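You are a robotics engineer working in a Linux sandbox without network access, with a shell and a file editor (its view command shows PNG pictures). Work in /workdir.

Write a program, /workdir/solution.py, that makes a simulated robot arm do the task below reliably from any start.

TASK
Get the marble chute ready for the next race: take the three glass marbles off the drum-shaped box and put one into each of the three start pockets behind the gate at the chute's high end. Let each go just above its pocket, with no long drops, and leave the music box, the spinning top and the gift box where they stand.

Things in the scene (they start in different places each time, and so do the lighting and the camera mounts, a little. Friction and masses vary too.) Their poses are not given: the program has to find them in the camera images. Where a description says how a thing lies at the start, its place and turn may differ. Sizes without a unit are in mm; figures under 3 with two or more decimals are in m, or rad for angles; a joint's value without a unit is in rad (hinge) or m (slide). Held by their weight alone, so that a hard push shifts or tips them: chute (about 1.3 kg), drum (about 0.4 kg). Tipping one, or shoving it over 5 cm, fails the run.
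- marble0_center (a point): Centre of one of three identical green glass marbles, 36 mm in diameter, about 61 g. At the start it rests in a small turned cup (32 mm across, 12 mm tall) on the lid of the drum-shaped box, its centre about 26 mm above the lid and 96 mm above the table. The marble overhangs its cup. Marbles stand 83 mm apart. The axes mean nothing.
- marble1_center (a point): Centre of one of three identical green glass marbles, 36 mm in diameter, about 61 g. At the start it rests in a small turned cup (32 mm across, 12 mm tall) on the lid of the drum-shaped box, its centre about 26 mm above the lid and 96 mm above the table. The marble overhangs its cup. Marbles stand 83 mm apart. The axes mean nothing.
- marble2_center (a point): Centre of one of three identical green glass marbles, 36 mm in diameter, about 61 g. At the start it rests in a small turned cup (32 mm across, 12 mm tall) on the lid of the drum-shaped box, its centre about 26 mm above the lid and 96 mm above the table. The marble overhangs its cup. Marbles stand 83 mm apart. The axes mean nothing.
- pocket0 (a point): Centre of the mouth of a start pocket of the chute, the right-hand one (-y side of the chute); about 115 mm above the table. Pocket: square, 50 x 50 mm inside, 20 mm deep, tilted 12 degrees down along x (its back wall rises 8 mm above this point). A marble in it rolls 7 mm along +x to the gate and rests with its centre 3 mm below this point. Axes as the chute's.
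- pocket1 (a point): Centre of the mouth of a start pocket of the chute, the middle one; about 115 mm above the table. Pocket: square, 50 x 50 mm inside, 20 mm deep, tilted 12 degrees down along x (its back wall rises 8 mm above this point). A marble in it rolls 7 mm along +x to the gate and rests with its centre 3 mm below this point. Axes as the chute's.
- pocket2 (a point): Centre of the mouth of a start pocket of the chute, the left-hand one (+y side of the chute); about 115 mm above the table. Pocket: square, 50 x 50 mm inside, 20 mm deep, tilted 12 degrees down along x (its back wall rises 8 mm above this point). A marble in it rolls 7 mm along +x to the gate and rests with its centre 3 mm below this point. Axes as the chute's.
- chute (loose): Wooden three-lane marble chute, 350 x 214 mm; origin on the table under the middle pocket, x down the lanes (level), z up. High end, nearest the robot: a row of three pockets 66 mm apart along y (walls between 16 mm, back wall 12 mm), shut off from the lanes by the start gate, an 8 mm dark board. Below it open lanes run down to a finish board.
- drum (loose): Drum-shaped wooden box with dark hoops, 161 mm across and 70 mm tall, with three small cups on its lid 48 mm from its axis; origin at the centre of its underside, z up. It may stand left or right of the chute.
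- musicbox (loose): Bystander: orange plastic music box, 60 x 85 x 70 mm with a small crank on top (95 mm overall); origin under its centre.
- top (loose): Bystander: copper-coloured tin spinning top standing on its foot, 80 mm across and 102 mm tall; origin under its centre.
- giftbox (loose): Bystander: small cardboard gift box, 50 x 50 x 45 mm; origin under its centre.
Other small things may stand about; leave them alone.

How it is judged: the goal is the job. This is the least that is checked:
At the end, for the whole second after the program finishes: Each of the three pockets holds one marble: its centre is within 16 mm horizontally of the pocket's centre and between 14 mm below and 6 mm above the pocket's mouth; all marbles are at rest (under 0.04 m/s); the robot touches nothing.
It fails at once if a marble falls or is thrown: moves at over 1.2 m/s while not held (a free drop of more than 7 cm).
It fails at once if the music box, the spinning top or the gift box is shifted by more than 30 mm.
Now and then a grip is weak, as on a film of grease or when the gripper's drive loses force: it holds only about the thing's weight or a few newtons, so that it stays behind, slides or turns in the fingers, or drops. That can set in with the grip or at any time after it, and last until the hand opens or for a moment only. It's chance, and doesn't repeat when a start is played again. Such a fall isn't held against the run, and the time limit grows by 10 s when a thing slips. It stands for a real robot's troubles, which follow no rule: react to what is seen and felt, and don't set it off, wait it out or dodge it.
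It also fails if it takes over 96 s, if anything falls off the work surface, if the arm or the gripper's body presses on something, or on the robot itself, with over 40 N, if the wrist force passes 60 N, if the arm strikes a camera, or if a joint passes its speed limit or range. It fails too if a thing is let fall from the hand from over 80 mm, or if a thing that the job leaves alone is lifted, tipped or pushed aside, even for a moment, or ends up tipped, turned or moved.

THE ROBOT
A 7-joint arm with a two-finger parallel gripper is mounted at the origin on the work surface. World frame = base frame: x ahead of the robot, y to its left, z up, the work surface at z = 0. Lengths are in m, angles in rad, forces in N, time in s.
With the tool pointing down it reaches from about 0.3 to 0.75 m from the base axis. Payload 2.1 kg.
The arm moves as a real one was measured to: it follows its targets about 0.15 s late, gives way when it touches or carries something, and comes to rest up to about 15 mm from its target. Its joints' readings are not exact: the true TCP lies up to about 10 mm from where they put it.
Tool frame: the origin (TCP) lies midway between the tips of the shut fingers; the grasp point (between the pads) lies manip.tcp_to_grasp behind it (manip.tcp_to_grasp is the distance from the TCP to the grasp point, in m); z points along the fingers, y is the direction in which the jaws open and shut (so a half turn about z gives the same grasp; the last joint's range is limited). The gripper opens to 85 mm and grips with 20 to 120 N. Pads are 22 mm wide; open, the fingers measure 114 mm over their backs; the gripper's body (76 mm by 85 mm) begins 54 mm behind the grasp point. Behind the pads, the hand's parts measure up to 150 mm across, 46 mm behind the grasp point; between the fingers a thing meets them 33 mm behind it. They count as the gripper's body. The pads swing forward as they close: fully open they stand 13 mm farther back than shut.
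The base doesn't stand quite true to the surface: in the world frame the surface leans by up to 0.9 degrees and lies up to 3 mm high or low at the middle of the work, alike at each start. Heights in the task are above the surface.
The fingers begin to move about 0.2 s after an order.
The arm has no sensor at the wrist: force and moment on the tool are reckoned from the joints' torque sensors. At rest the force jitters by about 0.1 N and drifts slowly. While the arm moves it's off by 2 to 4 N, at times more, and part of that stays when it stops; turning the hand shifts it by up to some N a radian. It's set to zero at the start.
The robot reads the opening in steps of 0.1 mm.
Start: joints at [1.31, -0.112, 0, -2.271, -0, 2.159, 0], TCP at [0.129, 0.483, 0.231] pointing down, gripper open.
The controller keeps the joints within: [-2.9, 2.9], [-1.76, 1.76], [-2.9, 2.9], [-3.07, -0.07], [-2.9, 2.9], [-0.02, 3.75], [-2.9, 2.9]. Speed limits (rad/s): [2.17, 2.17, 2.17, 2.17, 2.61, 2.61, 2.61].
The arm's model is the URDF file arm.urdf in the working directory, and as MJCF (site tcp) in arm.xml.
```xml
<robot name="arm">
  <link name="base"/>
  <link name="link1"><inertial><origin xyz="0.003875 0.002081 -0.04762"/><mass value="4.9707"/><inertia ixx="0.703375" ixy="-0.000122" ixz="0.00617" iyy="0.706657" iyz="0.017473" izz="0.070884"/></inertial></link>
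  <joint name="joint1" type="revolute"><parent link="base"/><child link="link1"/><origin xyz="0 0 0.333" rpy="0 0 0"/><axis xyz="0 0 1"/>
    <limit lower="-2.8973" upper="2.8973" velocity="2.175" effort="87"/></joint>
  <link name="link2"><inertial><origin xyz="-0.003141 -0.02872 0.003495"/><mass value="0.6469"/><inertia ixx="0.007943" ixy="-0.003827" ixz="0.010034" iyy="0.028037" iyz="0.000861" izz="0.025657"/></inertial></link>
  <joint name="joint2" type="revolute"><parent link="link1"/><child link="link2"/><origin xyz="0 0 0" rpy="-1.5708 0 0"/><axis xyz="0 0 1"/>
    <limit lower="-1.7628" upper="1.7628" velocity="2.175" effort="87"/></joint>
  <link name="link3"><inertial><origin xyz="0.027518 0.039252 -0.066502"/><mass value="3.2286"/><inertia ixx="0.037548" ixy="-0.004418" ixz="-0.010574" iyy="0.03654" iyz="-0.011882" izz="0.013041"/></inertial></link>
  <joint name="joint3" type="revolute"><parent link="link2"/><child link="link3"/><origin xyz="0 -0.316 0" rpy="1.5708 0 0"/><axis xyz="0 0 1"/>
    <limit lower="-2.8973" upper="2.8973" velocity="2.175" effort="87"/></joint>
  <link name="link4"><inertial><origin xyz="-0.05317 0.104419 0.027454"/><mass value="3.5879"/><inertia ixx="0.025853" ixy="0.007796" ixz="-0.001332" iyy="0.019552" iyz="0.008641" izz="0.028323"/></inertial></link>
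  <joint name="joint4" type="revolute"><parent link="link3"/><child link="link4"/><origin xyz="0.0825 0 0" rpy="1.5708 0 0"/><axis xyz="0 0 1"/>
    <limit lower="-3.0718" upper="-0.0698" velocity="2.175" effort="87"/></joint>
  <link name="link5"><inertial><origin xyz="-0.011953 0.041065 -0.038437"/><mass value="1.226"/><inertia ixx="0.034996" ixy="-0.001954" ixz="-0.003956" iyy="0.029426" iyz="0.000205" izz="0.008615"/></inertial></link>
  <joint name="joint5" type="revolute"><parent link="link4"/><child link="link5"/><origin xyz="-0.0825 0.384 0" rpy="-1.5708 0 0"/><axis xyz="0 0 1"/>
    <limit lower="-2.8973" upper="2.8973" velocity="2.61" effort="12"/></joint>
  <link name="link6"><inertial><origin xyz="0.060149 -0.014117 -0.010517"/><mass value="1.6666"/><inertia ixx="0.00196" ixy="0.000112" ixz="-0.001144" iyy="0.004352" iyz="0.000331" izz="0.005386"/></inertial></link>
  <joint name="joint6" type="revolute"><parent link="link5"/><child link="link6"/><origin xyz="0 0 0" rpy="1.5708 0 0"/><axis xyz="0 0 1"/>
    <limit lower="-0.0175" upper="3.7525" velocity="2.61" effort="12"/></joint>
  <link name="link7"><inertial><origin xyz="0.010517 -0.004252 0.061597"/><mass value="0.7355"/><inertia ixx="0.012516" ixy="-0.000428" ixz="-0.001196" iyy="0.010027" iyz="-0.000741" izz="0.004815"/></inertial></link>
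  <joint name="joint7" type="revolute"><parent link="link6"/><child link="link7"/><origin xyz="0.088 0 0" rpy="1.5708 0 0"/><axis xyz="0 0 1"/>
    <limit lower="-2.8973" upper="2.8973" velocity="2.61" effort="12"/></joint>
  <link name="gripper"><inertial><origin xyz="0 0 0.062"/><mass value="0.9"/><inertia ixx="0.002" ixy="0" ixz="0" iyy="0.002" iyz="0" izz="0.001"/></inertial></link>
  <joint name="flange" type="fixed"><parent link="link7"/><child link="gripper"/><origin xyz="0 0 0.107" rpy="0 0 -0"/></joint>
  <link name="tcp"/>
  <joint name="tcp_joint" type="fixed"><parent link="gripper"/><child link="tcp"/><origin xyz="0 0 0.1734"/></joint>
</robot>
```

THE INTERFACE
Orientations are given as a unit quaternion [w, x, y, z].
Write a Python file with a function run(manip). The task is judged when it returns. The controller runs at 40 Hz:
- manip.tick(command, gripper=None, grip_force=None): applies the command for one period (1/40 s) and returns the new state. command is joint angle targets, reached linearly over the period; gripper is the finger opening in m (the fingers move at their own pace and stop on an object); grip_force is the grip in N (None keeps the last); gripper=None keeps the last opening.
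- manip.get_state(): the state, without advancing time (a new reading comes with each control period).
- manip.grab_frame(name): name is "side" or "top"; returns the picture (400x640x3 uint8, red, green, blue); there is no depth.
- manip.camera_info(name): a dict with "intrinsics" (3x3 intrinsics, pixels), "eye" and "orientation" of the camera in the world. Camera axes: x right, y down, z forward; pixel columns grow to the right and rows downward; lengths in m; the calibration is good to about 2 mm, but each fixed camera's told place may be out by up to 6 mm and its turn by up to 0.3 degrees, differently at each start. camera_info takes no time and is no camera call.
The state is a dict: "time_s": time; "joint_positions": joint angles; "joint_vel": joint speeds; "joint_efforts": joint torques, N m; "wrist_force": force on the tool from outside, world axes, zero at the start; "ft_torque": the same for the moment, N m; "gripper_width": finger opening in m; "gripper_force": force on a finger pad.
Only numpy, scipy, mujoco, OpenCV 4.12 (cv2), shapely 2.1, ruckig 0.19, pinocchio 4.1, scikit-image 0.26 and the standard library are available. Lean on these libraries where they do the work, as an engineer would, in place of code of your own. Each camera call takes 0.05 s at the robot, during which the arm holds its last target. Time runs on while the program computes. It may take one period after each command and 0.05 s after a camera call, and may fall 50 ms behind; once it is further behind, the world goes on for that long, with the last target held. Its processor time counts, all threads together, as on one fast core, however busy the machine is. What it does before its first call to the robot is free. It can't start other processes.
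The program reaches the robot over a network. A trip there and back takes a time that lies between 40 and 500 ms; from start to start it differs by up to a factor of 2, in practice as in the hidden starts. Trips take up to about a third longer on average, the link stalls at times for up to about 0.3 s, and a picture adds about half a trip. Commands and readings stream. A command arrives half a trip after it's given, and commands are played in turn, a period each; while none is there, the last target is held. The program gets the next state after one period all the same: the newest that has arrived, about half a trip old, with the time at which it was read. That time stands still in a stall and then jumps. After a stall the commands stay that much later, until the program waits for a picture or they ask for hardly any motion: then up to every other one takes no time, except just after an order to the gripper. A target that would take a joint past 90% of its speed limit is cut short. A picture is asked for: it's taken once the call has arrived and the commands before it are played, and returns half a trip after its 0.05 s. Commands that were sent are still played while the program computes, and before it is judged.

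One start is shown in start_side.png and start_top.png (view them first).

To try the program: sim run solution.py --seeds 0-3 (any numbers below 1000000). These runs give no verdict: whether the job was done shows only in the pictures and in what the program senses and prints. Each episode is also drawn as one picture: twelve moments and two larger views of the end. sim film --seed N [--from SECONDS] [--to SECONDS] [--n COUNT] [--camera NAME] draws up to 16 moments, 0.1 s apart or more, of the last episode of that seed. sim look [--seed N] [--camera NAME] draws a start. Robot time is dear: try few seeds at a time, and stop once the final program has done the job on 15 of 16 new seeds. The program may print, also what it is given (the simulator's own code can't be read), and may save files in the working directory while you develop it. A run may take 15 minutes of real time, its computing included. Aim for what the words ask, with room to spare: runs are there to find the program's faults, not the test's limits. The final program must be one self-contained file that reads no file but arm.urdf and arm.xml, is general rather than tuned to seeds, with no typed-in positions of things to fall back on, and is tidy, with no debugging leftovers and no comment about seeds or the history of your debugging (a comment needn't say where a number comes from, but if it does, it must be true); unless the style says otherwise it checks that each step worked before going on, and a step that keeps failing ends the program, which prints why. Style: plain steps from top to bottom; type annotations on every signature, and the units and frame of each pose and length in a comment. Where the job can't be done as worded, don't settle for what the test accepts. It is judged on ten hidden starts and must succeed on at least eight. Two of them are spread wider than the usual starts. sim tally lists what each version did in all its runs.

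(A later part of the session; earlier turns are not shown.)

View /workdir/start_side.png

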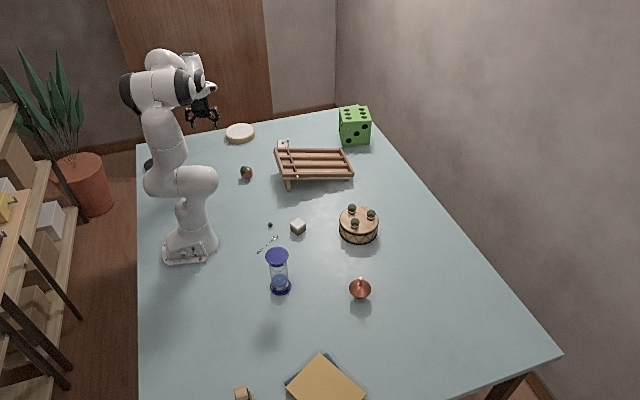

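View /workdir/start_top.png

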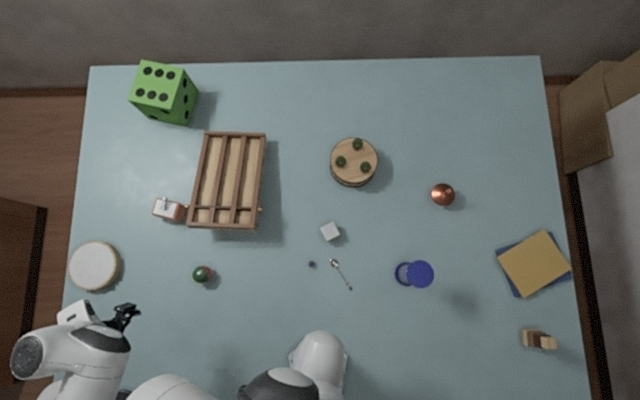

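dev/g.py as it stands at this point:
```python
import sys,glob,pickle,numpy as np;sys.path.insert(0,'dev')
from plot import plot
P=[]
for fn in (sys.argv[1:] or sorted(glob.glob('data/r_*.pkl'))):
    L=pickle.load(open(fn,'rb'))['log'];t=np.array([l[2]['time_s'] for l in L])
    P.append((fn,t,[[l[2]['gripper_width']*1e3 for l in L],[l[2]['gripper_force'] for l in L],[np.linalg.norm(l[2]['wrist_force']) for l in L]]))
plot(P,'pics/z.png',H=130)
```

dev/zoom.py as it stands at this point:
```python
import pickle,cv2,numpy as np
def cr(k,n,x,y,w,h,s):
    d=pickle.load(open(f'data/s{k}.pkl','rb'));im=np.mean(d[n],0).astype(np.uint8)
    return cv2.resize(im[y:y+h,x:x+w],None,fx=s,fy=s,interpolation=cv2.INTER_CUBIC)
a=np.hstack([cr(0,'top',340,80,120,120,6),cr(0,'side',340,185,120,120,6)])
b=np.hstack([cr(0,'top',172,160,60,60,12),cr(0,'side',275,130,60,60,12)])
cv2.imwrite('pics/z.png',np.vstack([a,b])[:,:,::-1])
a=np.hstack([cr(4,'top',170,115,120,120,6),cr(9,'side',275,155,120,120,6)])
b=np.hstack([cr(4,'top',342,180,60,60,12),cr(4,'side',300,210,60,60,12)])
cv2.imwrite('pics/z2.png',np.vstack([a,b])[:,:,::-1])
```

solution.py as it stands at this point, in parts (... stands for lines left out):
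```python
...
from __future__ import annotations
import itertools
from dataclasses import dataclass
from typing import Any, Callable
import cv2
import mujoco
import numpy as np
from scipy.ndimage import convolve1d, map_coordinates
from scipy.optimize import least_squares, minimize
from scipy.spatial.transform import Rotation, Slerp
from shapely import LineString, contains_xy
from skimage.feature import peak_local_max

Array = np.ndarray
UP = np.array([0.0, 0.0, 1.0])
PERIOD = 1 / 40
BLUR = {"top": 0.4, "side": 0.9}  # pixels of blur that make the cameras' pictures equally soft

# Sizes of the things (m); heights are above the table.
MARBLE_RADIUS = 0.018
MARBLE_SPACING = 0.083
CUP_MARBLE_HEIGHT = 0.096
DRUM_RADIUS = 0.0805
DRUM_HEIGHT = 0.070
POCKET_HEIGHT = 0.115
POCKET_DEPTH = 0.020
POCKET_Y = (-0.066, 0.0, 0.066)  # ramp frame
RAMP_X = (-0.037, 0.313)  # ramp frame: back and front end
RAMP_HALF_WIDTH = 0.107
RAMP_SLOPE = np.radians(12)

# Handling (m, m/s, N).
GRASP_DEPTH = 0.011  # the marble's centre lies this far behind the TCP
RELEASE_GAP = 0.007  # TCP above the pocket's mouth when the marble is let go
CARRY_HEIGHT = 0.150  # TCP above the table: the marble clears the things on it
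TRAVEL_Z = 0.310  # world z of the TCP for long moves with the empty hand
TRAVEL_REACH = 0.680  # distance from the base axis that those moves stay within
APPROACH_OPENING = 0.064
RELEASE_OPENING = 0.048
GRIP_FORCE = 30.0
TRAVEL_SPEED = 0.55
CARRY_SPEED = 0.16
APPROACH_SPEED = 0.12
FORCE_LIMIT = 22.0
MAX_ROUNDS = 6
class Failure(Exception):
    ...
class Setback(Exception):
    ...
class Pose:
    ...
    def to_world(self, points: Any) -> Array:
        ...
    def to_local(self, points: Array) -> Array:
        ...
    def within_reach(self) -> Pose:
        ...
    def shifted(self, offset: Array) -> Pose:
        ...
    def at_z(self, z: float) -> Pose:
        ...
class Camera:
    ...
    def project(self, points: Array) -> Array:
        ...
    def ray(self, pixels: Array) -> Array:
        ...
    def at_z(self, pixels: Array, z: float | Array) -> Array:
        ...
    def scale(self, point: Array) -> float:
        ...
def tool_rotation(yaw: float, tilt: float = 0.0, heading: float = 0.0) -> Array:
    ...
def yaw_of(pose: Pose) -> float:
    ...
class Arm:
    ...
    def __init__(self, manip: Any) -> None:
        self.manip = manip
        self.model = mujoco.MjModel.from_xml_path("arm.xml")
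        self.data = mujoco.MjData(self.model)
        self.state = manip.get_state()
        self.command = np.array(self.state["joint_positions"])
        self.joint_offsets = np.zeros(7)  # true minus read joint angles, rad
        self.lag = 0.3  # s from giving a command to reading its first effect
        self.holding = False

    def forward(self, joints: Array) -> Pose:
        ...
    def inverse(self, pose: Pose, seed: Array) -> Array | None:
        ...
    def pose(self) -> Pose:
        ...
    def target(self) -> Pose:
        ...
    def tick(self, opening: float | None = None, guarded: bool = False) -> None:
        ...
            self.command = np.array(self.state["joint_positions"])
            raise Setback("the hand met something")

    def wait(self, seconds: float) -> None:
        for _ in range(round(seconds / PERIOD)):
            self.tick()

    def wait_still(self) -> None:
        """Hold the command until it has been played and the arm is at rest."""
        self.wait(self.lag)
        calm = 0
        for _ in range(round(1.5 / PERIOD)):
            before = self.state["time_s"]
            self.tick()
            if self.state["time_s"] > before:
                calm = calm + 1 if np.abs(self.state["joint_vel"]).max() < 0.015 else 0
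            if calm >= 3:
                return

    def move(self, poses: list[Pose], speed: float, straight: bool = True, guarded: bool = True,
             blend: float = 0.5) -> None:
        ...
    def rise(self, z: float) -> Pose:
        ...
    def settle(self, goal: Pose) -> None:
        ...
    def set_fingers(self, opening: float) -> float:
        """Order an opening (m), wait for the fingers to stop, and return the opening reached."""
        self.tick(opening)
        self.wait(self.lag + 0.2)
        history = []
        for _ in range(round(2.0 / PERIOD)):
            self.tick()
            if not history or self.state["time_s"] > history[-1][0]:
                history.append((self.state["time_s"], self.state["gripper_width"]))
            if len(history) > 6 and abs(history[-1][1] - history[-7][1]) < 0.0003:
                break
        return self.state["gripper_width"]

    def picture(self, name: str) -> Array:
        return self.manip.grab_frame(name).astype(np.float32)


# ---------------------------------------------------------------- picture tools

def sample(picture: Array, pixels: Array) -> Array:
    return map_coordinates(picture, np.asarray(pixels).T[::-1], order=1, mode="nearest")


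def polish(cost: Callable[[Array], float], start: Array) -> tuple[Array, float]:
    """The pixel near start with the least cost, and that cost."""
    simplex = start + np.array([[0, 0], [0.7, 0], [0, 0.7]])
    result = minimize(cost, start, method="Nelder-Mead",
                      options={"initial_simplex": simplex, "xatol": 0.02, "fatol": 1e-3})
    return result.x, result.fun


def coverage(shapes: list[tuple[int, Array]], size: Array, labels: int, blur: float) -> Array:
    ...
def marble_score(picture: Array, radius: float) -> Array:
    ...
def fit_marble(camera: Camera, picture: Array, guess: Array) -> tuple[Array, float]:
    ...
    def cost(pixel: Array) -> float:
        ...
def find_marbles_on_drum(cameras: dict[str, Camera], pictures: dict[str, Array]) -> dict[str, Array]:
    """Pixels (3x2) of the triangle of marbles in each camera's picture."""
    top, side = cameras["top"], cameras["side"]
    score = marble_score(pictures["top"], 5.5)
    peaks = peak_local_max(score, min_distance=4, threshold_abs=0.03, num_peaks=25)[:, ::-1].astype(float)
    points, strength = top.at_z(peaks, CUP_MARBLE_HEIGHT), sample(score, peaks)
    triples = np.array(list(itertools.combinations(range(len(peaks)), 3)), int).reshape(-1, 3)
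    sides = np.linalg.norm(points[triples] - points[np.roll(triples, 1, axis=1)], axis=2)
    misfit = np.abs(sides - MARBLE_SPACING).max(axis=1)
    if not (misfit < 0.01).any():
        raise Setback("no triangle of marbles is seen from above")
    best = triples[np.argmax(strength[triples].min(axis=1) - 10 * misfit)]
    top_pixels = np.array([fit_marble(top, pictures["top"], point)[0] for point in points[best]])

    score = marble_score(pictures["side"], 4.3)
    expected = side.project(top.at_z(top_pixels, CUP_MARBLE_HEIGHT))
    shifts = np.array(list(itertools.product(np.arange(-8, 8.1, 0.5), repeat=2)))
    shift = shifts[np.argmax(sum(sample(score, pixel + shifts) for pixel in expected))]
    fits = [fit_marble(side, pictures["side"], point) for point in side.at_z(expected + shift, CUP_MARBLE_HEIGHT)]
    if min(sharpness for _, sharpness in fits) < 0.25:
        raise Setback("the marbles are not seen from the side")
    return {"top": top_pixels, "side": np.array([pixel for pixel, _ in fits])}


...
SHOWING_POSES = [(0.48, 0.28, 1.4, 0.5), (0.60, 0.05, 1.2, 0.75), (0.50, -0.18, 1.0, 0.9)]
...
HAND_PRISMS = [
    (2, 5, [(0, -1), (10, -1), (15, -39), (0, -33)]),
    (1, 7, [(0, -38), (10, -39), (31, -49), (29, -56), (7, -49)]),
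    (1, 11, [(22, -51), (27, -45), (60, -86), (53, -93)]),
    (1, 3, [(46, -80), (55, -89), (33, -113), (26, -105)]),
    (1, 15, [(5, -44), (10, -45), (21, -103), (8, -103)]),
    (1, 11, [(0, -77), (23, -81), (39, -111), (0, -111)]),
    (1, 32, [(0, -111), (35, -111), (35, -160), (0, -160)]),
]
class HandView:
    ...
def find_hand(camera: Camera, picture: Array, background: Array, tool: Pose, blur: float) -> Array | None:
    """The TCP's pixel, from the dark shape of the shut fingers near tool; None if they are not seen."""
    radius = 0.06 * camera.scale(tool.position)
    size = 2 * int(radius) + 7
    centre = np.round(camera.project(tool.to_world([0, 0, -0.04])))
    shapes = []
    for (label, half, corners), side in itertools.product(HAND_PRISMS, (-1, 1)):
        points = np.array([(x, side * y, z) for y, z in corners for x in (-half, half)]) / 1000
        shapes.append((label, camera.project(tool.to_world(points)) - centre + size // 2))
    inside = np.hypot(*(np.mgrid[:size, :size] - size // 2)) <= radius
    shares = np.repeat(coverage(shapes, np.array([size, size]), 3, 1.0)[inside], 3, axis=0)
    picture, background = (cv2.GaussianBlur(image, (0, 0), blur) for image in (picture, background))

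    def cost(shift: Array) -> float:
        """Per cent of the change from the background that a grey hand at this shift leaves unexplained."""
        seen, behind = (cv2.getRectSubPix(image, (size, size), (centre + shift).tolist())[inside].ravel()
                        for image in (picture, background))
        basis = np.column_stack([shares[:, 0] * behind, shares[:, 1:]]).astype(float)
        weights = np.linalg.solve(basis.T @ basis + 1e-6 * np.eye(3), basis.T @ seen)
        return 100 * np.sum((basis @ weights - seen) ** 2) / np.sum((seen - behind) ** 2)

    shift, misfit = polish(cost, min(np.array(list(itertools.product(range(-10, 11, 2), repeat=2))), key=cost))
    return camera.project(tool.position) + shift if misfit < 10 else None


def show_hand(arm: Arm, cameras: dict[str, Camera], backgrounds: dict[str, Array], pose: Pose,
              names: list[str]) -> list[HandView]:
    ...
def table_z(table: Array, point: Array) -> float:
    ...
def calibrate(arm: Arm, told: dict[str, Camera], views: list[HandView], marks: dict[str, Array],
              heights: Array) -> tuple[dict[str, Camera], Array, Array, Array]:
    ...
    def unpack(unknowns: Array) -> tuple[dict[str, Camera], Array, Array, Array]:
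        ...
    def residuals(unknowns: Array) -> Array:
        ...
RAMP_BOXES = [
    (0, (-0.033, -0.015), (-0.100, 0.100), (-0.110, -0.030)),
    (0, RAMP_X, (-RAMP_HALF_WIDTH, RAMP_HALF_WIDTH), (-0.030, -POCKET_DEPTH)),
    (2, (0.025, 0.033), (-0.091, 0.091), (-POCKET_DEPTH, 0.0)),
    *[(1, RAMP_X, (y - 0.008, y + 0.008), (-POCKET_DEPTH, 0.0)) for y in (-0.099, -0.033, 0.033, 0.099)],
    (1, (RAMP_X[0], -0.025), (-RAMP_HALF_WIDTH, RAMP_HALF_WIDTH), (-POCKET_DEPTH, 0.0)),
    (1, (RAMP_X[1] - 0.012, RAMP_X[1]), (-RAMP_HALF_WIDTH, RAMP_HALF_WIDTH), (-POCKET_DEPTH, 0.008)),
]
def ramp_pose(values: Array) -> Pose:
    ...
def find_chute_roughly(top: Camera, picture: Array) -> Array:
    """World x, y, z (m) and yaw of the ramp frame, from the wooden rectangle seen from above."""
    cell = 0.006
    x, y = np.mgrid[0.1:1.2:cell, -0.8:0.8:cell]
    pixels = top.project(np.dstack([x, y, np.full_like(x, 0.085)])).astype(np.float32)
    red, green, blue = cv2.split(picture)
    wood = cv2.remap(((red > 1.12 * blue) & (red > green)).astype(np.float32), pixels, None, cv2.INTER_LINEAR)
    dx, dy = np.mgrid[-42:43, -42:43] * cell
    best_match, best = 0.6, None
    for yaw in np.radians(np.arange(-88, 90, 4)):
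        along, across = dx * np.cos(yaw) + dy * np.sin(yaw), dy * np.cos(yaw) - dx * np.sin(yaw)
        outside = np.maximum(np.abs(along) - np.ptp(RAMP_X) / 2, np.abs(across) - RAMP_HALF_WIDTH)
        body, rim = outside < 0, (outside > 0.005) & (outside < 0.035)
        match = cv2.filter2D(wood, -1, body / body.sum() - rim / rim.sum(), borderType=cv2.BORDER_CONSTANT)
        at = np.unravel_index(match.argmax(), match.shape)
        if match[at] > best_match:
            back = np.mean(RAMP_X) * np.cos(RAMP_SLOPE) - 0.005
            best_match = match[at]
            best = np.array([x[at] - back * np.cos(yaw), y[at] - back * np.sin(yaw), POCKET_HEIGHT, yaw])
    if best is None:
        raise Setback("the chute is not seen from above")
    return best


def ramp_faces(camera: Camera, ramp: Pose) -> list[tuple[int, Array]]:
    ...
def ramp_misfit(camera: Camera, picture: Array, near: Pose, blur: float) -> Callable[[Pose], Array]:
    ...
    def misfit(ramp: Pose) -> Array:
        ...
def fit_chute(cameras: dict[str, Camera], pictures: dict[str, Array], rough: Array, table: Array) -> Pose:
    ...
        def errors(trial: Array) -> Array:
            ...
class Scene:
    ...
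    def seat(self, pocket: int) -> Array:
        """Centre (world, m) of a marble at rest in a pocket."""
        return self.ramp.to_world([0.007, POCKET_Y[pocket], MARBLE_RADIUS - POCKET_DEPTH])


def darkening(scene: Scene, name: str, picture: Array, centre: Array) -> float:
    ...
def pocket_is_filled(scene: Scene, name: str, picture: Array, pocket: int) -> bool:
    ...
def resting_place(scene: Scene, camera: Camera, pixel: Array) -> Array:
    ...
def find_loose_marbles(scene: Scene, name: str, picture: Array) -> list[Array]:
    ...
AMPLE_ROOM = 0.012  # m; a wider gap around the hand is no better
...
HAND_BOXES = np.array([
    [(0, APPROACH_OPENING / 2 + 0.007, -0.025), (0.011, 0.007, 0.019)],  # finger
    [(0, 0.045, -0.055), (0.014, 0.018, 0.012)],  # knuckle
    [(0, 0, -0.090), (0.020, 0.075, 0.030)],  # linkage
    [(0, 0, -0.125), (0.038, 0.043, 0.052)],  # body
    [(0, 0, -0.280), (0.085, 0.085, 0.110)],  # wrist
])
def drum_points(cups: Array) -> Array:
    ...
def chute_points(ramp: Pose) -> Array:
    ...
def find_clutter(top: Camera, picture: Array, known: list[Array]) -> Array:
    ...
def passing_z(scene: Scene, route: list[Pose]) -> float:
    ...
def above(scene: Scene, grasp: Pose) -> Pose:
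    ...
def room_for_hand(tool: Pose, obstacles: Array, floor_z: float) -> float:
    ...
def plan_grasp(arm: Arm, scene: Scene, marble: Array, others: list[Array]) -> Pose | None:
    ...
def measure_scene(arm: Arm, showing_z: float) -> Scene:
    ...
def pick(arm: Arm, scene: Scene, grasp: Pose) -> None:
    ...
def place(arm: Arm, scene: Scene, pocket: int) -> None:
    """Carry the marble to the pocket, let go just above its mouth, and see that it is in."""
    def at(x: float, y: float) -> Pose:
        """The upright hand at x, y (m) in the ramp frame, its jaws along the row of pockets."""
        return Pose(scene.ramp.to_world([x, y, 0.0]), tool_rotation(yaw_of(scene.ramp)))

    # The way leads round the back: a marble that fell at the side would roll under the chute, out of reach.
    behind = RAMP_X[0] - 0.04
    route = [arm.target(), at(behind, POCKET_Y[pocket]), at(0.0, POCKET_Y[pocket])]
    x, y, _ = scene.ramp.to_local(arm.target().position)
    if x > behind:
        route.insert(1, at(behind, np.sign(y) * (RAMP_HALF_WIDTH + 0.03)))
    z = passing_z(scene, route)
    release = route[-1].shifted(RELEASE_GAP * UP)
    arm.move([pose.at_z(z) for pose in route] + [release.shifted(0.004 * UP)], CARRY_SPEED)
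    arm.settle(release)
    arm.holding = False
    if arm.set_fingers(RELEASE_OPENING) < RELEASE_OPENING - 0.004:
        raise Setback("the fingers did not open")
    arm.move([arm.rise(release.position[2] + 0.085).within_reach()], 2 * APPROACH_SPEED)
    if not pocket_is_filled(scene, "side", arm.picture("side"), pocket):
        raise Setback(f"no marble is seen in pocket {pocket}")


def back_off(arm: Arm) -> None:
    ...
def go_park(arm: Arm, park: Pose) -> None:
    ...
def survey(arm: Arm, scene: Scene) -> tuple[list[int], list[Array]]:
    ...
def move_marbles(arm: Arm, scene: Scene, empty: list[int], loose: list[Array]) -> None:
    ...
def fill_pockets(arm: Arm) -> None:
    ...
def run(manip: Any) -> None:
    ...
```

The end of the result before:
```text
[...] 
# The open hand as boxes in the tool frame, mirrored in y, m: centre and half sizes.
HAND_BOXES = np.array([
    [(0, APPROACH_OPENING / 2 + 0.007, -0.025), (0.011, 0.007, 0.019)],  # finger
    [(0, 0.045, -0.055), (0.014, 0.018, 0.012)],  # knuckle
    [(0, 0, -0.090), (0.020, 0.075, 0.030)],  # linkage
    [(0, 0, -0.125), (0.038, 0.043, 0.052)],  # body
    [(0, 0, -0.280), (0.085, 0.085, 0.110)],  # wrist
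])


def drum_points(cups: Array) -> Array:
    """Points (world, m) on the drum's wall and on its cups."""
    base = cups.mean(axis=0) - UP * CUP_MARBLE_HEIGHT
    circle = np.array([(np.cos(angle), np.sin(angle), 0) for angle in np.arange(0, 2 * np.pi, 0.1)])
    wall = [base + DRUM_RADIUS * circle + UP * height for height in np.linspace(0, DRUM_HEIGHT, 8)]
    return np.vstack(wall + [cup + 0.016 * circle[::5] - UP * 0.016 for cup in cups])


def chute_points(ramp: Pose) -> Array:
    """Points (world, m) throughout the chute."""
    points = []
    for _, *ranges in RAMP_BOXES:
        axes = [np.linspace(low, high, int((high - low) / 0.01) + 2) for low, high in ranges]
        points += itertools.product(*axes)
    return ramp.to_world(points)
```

```bash
cd /workdir; python - <<'E'
s=open('solution.py').read()
s=s.replace("        self.lag = 0.3  # s from giving a command to reading its first effect\n","")
a=s.index("    def wait_still");b=s.index("    def move(")
s=s[:a]+'''    def wait_until(self, condition: Callable[[], bool], timeout: float, readings: int = 1) -> None:
        """Hold the command until condition is true of so many fresh readings in a row, or timeout (s) is over."""
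        streak = 0
        for _ in range(round(timeout / PERIOD)):
            before = self.state["time_s"]
            self.tick()
            if self.state["time_s"] > before:
                streak = streak + 1 if condition() else 0
            if streak >= readings:
                return

    def wait_still(self) -> None:
        """Hold the command until the arm, which follows late, has moved and come to rest."""
        def moving() -> bool:
            return np.abs(self.state["joint_vel"]).max() > 0.015

        self.wait(0.15)
        self.wait_until(moving, timeout=0.6)
        self.wait(0.1)
        self.wait_until(lambda: not moving(), timeout=1.5, readings=3)

'''+s[b:]
a=s.index("        self.tick(opening)\n        self.wait(self.lag");b=s.index("    def picture(")
s=s[:a]+'''        def arrived() -> bool:
            return abs(self.state["gripper_width"] - opening) < 0.001

        def gripping() -> bool:
            return opening < self.state["gripper_width"] and self.state["gripper_force"] > 1.0

        self.tick(opening)
        self.wait_until(lambda: arrived() or gripping(), timeout=2.0, readings=8)
        return self.state["gripper_width"]

'''+s[b:]
s=s.replace('''def polish(''','''def woodenness(picture: Array) -> Array:
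    """1 where the picture has the colour of wood, else 0."""
    red, green, blue = cv2.split(picture)
    return ((red > 1.12 * blue) & (red > green)).astype(np.float32)


def polish(''')
s=s.replace('''    red, green, blue = cv2.split(picture)
    wood = cv2.remap(((red > 1.12 * blue) & (red > green)).astype(np.float32), pixels,''','''    wood = cv2.remap(woodenness(picture), pixels,''')
s=s.replace('''    if not (misfit < 0.01).any():''','''    lid = cv2.blur(woodenness(pictures["top"]), (9, 9))
    misfit[sample(lid, peaks[triples].mean(axis=1)) < 0.5] = np.inf  # the marbles stand around bare wood
    if not (misfit < 0.01).any():''')
s=s.replace("# pixels of blur that make the cameras' pictures equally soft","# pixels of smoothing for finding the hand; the side picture is sharper")
s=s.replace("POCKET_Y = (-0.066, 0.0, 0.066)  # ramp frame","POCKET_Y = (-0.066, 0.0, 0.066)  # ramp frame: the pockets' centres")
s=s.replace("return self.ramp.to_world([0.007, POCKET_Y[pocket], MARBLE_RADIUS - POCKET_DEPTH])","return self.ramp.to_world([0.007, POCKET_Y[pocket], MARBLE_RADIUS - POCKET_DEPTH])  # from the ramp frame")
s=s.replace("centre = np.round(camera.project(tool.to_world([0, 0, -0.04])))","centre = np.round(camera.project(tool.to_world([0, 0, -0.04])))  # the pads' root, tool frame, m")
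s=s.replace("    cell = 0.006\n","    cell = 0.006  # m, of a map of the world's x and y at the ramp's mean height\n")
s=s.replace("behind = RAMP_X[0] - 0.04\n","behind = RAMP_X[0] - 0.04  # ramp frame, m\n")
open('solution.py','w').write(s)
E
OMP_NUM_THREADS=1 python dev/t3.py | cut -c1-40; sim run solution.py --seeds 100-107
```

```text
0 89566 [0.15 0.15 0.15] [(0.0, np.float
1 90095 [0.15 0.15 0.15] [(0.0, np.float
2 109840 [0.15 0.15 0.15] [(0.0, np.floa
3 87190 [0.15 0.15 0.15] [(0.0, np.float
4 107026 [0.15 0.15 0.15] [(0.0, np.floa
5 93247 [0.15 0.15 0.15] [(0.0, np.float
6 103917 [0.15 0.15 0.15] [(0.0, np.floa
7 89661 [0.15 0.15 0.15] [(0.0, np.float
8 95143 [0.15 0.15 0.15] [(0.0, np.float
9 84664 [0.15 0.15 0.15] [(-0.0, np.floa
10 107623 [0.15 0.15 0.15] [(0.0, np.flo
11 94501 [0.15 0.15 0.15] [(0.0, np.floa
seed 100: ran (62.06 s, 0.56 s of it while the program computed)
  peaks (forces smoothed over 0.04 s; joint_speed as a share of its limit): {'wrist_N': 5.29, 'joint_speed': 0.55}
  printed:
    27.7 s: the marble from [0.478 0.185 0.096] is in pocket 0
    43.1 s: the marble from [0.516 0.257 0.096] is in pocket 1
    57.8 s: the marble from [0.434 0.255 0.096] is in pocket 2
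    Done: a marble is seen in each of the three pockets.
seed 101: ran (60.71 s, 0.86 s of it while the program computed)
  peaks (forces smoothed over 0.04 s; joint_speed as a share of its limit): {'wrist_N': 5.46, 'joint_speed': 0.54}
  printed:
    27.5 s: the marble from [ 0.6   -0.083  0.094] is in pocket 2
    42.8 s: the marble from [ 0.559 -0.155  0.093] is in pocket 1
    56.9 s: the marble from [ 0.643 -0.155  0.093] is in pocket 0
    Done: a marble is seen in each of the three pockets.
seed 102: ran (60.03 s, 1.08 s of it while the program computed)
  peaks (forces smoothed over 0.04 s; joint_speed as a share of its limit): {'wrist_N': 5.97, 'joint_speed': 0.54}
  printed:
    27.2 s: the marble from [0.605 0.117 0.094] is in pocket 0
    42.1 s: the marble from [0.678 0.158 0.095] is in pocket 1
    55.9 s: the marble from [0.605 0.2   0.096] is in pocket 2
    Done: a marble is seen in each of the three pockets.
seed 103: ran (56.25 s, 0.82 s of it while the program computed)
  peaks (forces smoothed over 0.04 s; joint_speed as a share of its limit): {'wrist_N': 5.65, 'joint_speed': 0.54}
  printed:
    25.4 s: the marble from [ 0.49  -0.164  0.092] is in pocket 2
    39.0 s: the marble from [ 0.411 -0.188  0.092] is in pocket 1
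    52.3 s: the marble from [ 0.472 -0.244  0.09 ] is in pocket 0
    Done: a marble is seen in each of the three pockets.
seed 104: ran (71.23 s, 0.72 s of it while the program computed)
  peaks (forces smoothed over 0.04 s; joint_speed as a share of its limit): {'wrist_N': 5.95, 'joint_speed': 0.54}
  printed:
    30.2 s: the marble from [0.568 0.299 0.095] is in pocket 0
    48.8 s: the marble from [0.487 0.316 0.096] is in pocket 1
    66.5 s: the marble from [0.543 0.379 0.096] is in pocket 2
    Done: a marble is seen in each of the three pockets.
seed 105: ran (58.06 s, 0.78 s of it while the program computed)
  peaks (forces smoothed over 0.04 s; joint_speed as a share of its limit): {'wrist_N': 5.52, 'joint_speed': 0.54}
  printed:
    25.3 s: the marble from [0.471 0.182 0.096] is in pocket 0
    39.7 s: the marble from [0.538 0.231 0.096] is in pocket 1
    54.1 s: the marble from [0.461 0.263 0.097] is in pocket 2
    Done: a marble is seen in each of the three pockets.
seed 106: ran (64.15 s, 0.77 s of it while the program computed)
  peaks (forces smoothed over 0.04 s; joint_speed as a share of its limit): {'wrist_N': 5.33, 'joint_speed': 0.54}
  printed:
    28.5 s: the marble from [ 0.51  -0.215  0.091] is in pocket 2
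    44.6 s: the marble from [ 0.59  -0.234  0.09 ] is in pocket 1
    60.3 s: the marble from [ 0.535 -0.294  0.089] is in pocket 0
    Done: a marble is seen in each of the three pockets.
seed 107: ran (56.71 s, 0.94 s of it while the program computed)
  peaks (forces smoothed over 0.04 s; joint_speed as a share of its limit): {'wrist_N': 5.2, 'joint_speed': 0.54}
  printed:
    24.7 s: the marble from [0.518 0.052 0.094] is in pocket 0
    38.9 s: the marble from [0.559 0.123 0.094] is in pocket 1
    52.2 s: the marble from [0.476 0.123 0.095] is in pocket 2
    Done: a marble is seen in each of the three pockets.
seed 100 drawn, picture: /workdir/pics/film_39_100.png
seed 101 drawn, picture: /workdir/pics/film_39_101.png
seed 102 drawn, picture: /workdir/pics/film_39_102.png
seed 103 drawn, picture: /workdir/pics/film_39_103.png
seed 104 drawn, picture: /workdir/pics/film_39_104.png
seed 105 drawn, picture: /workdir/pics/film_39_105.png
seed 106 drawn, picture: /workdir/pics/film_39_106.png
seed 107 drawn, picture: /workdir/pics/film_39_107.png
8 run
```

```bash
cd /workdir; sim run solution.py --seeds 108-115 | grep -v drawn; cat > dev/ends.py <<'E'
import cv2,glob,numpy as np
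T=[];Dd=[]
for s in range(100,116):
    im=cv2.imread(sorted(glob.glob(f'pics/film_*_{s}.png'))[-1]);t=im[730:1030,60:540].copy();cv2.putText(t,str(s),(4,290),0,.6,(0,255,255),2);T.append(t)
    a,b=im[0:225,0:300].astype(float),im[450:675,900:1200].astype(float)
    Dd.append(cv2.resize((128+2*(b-a))[50:200,50:290].clip(0,255).astype(np.uint8),None,fx=2,fy=2))
cv2.imwrite('pics/z.png',np.vstack([np.hstack(T[i:i+4]) for i in range(0,16,4)]))
cv2.imwrite('pics/z2.png',np.vstack([np.hstack(Dd[i:i+4]) for i in range(0,16,4)]))
E
python dev/ends.py; sim film --seed 104 --from 27.4 --to 29.6 --n 12; sim tally
```

View /workdir/pics/z.png

View /workdir/pics/z2.png

```text
seed 108: ran (65.46 s, 0.68 s of it while the program computed)
  peaks (forces smoothed over 0.04 s; joint_speed as a share of its limit): {'wrist_N': 6.21, 'joint_speed': 0.54}
  printed:
    28.1 s: the marble from [0.405 0.138 0.099] is in pocket 0
    45.0 s: the marble from [0.454 0.203 0.099] is in pocket 1
    60.8 s: the marble from [0.373 0.214 0.1  ] is in pocket 2
    Done: a marble is seen in each of the three pockets.
seed 109: ran (63.06 s, 0.84 s of it while the program computed)
  peaks (forces smoothed over 0.04 s; joint_speed as a share of its limit): {'wrist_N': 4.82, 'joint_speed': 0.56}
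  printed:
    28.2 s: the marble from [ 0.567 -0.177  0.093] is in pocket 2
    44.0 s: the marble from [ 0.636 -0.224  0.093] is in pocket 1
    59.2 s: the marble from [ 0.562 -0.26   0.093] is in pocket 0
    Done: a marble is seen in each of the three pockets.
seed 110: ran (64.44 s, 0.8 s of it while the program computed)
  peaks (forces smoothed over 0.04 s; joint_speed as a share of its limit): {'wrist_N': 4.77, 'joint_speed': 0.52}
  printed:
    27.6 s: the marble from [ 0.625 -0.08   0.092] is in pocket 2
    44.4 s: the marble from [ 0.562 -0.134  0.092] is in pocket 1
    60.3 s: the marble from [ 0.64  -0.162  0.092] is in pocket 0
    Done: a marble is seen in each of the three pockets.
seed 111: ran (58.32 s, 0.97 s of it while the program computed)
  peaks (forces smoothed over 0.04 s; joint_speed as a share of its limit): {'wrist_N': 7.53, 'joint_speed': 0.63}
  printed:
    26.0 s: the marble from [0.482 0.104 0.097] is in pocket 0
    39.8 s: the marble from [0.423 0.162 0.098] is in pocket 1
    54.1 s: the marble from [0.502 0.184 0.098] is in pocket 2
    Done: a marble is seen in each of the three pockets.
seed 112: ran (65.76 s, 0.54 s of it while the program computed)
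  peaks (forces smoothed over 0.04 s; joint_speed as a share of its limit): {'wrist_N': 5.64, 'joint_speed': 0.54}
  printed:
    27.4 s: the marble from [0.403 0.239 0.099] is in pocket 0
    44.5 s: the marble from [0.442 0.312 0.1  ] is in pocket 1
    61.2 s: the marble from [0.359 0.31  0.1  ] is in pocket 2
    Done: a marble is seen in each of the three pockets.
seed 113: ran (61.88 s, 0.62 s of it while the program computed)
  peaks (forces smoothed over 0.04 s; joint_speed as a share of its limit): {'wrist_N': 5.13, 'joint_speed': 0.61}
  printed:
    26.2 s: the marble from [0.414 0.19  0.096] is in pocket 0
    42.1 s: the marble from [0.493 0.212 0.097] is in pocket 1
    57.7 s: the marble from [0.434 0.27  0.098] is in pocket 2
    Done: a marble is seen in each of the three pockets.
seed 114: ran (55.95 s, 1.06 s of it while the program computed)
  peaks (forces smoothed over 0.04 s; joint_speed as a share of its limit): {'wrist_N': 5.33, 'joint_speed': 0.58}
  printed:
    25.5 s: the marble from [ 0.425 -0.158  0.093] is in pocket 2
    39.0 s: the marble from [ 0.508 -0.16   0.092] is in pocket 1
    52.0 s: the marble from [ 0.465 -0.23   0.091] is in pocket 0
    Done: a marble is seen in each of the three pockets.
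seed 115: ran (56.94 s, 0.94 s of it while the program computed)
  peaks (forces smoothed over 0.04 s; joint_speed as a share of its limit): {'wrist_N': 4.92, 'joint_speed': 0.59}
  printed:
    25.5 s: the marble from [ 0.535 -0.193  0.092] is in pocket 2
    39.1 s: the marble from [ 0.48  -0.255  0.092] is in pocket 1
    53.3 s: the marble from [ 0.562 -0.272  0.092] is in pocket 0
    Done: a marble is seen in each of the three pockets.
8 run
picture: /workdir/pics/part_3_104.png
version 1, dev/grab.py: 12 runs, on seeds 0-11; peak wrist force 0 N, highest fall 0 mm, largest shift of a thing to be left alone 0 mm
version 2, dev/exp1.py: 1 runs, on seeds 0; peak wrist force 2 N, highest fall 0 mm, largest shift of a thing to be left alone 0 mm
version 3, dev/exp2.py: 1 runs, on seeds 1; peak wrist force 2 N, highest fall 0 mm, largest shift of a thing to be left alone 0 mm
version 4, dev/rec.py: 8 runs, on seeds 0-7; peak wrist force 6 N, highest fall 17 mm, largest shift of a thing to be left alone 1 mm
version 5, dev/drop.py: 9 runs, on seeds 0-7; peak wrist force 8 N, highest fall 124 mm, largest shift of a thing to be left alone 8 mm
version 6, solution.py as it stands: 16 runs, on seeds 100-115; peak wrist force 8 N, highest fall 13 mm, largest shift of a thing to be left alone 1 mm
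```

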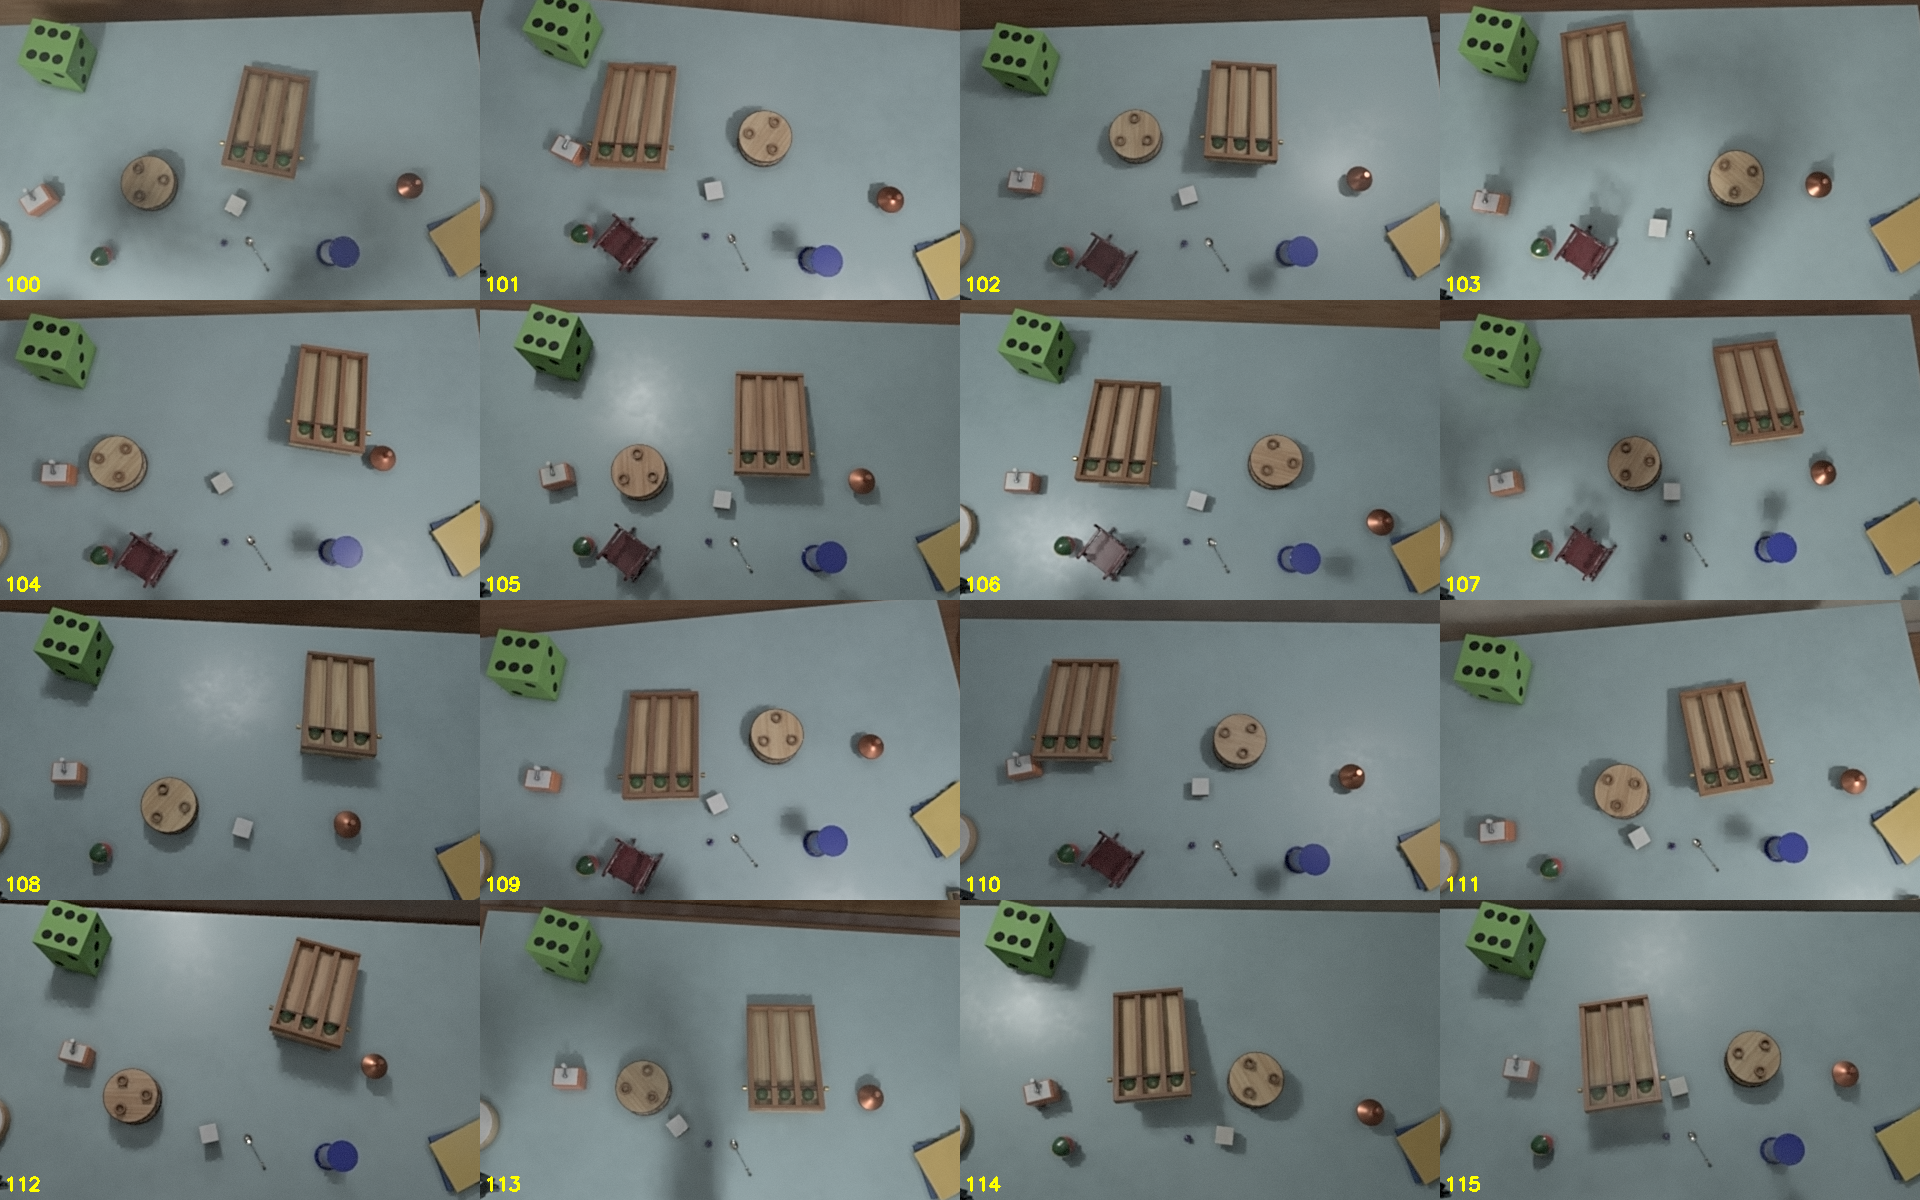

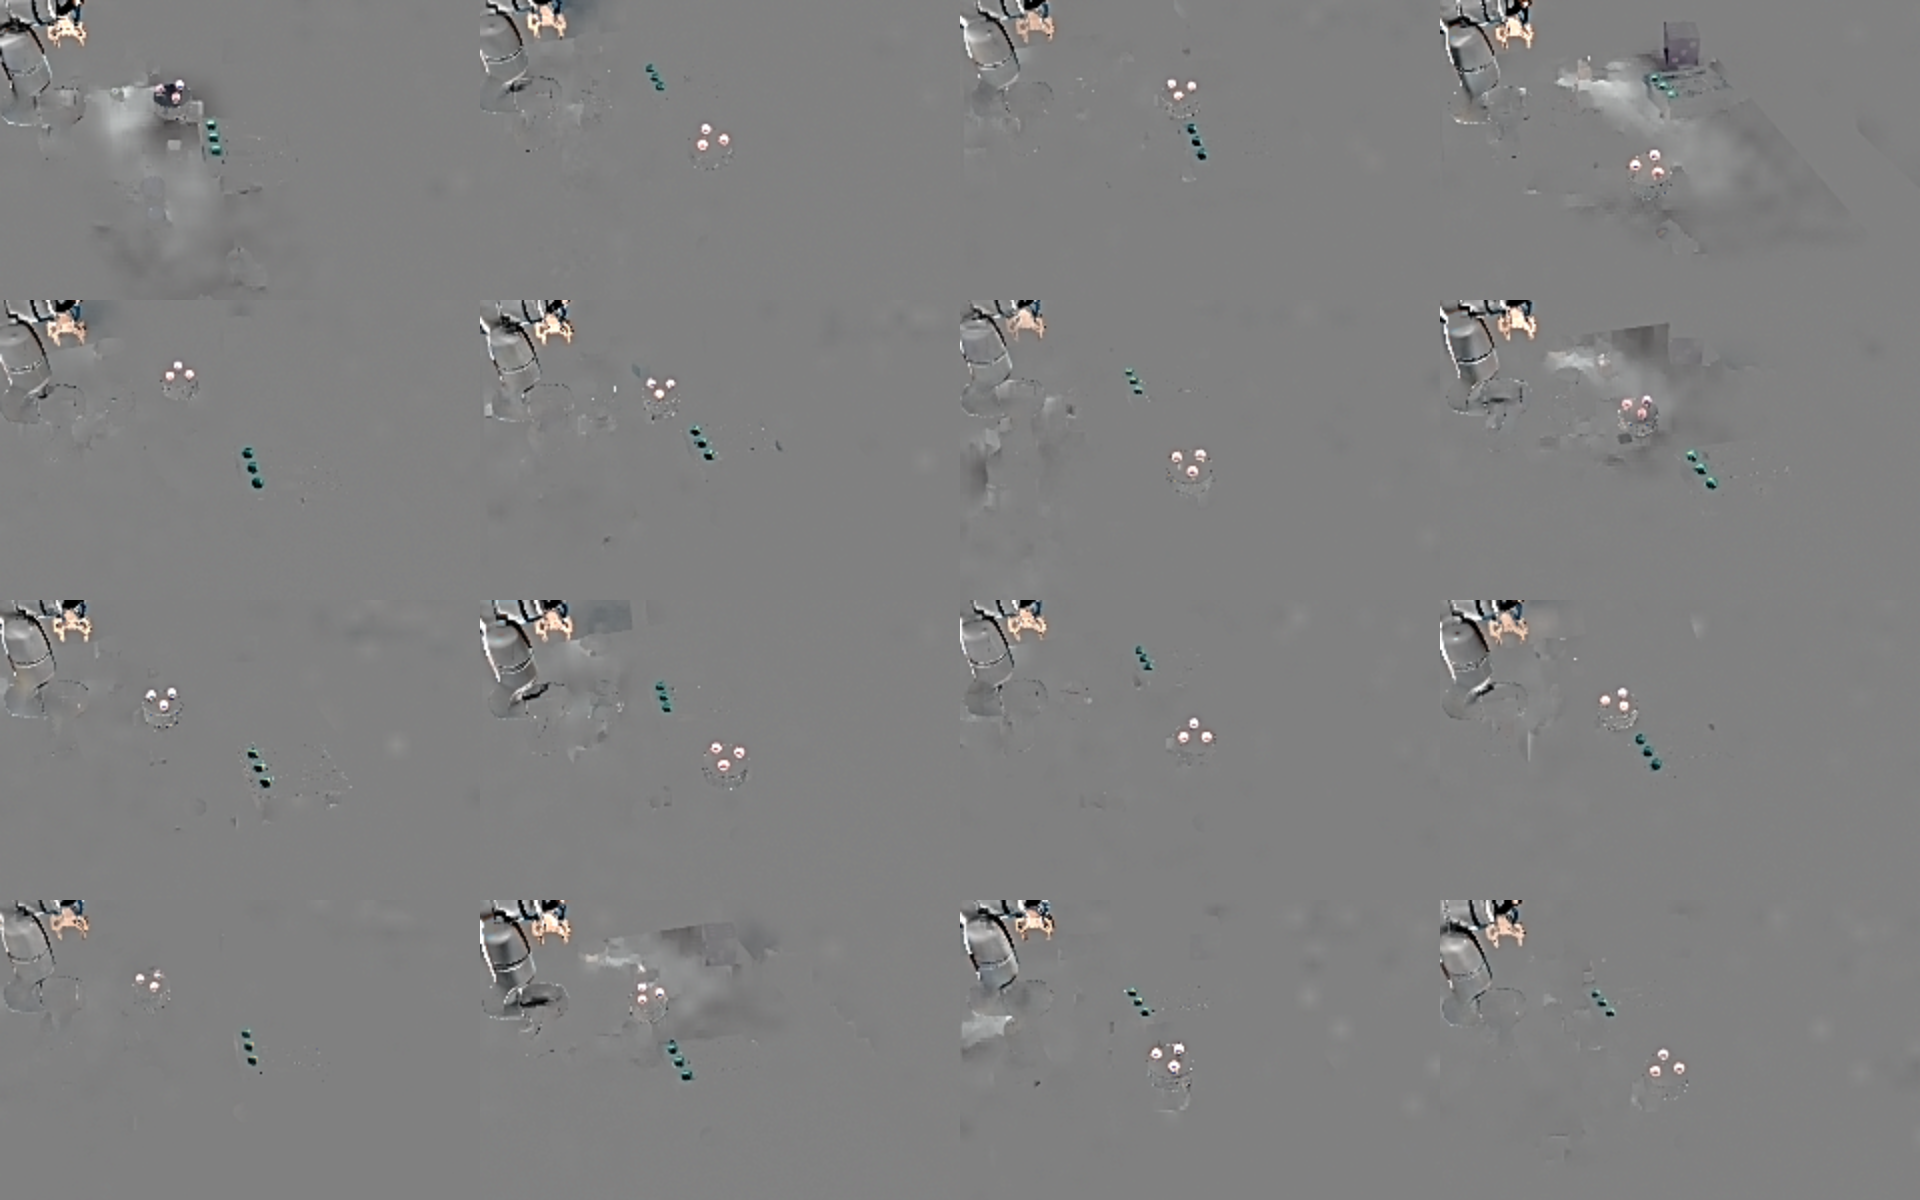

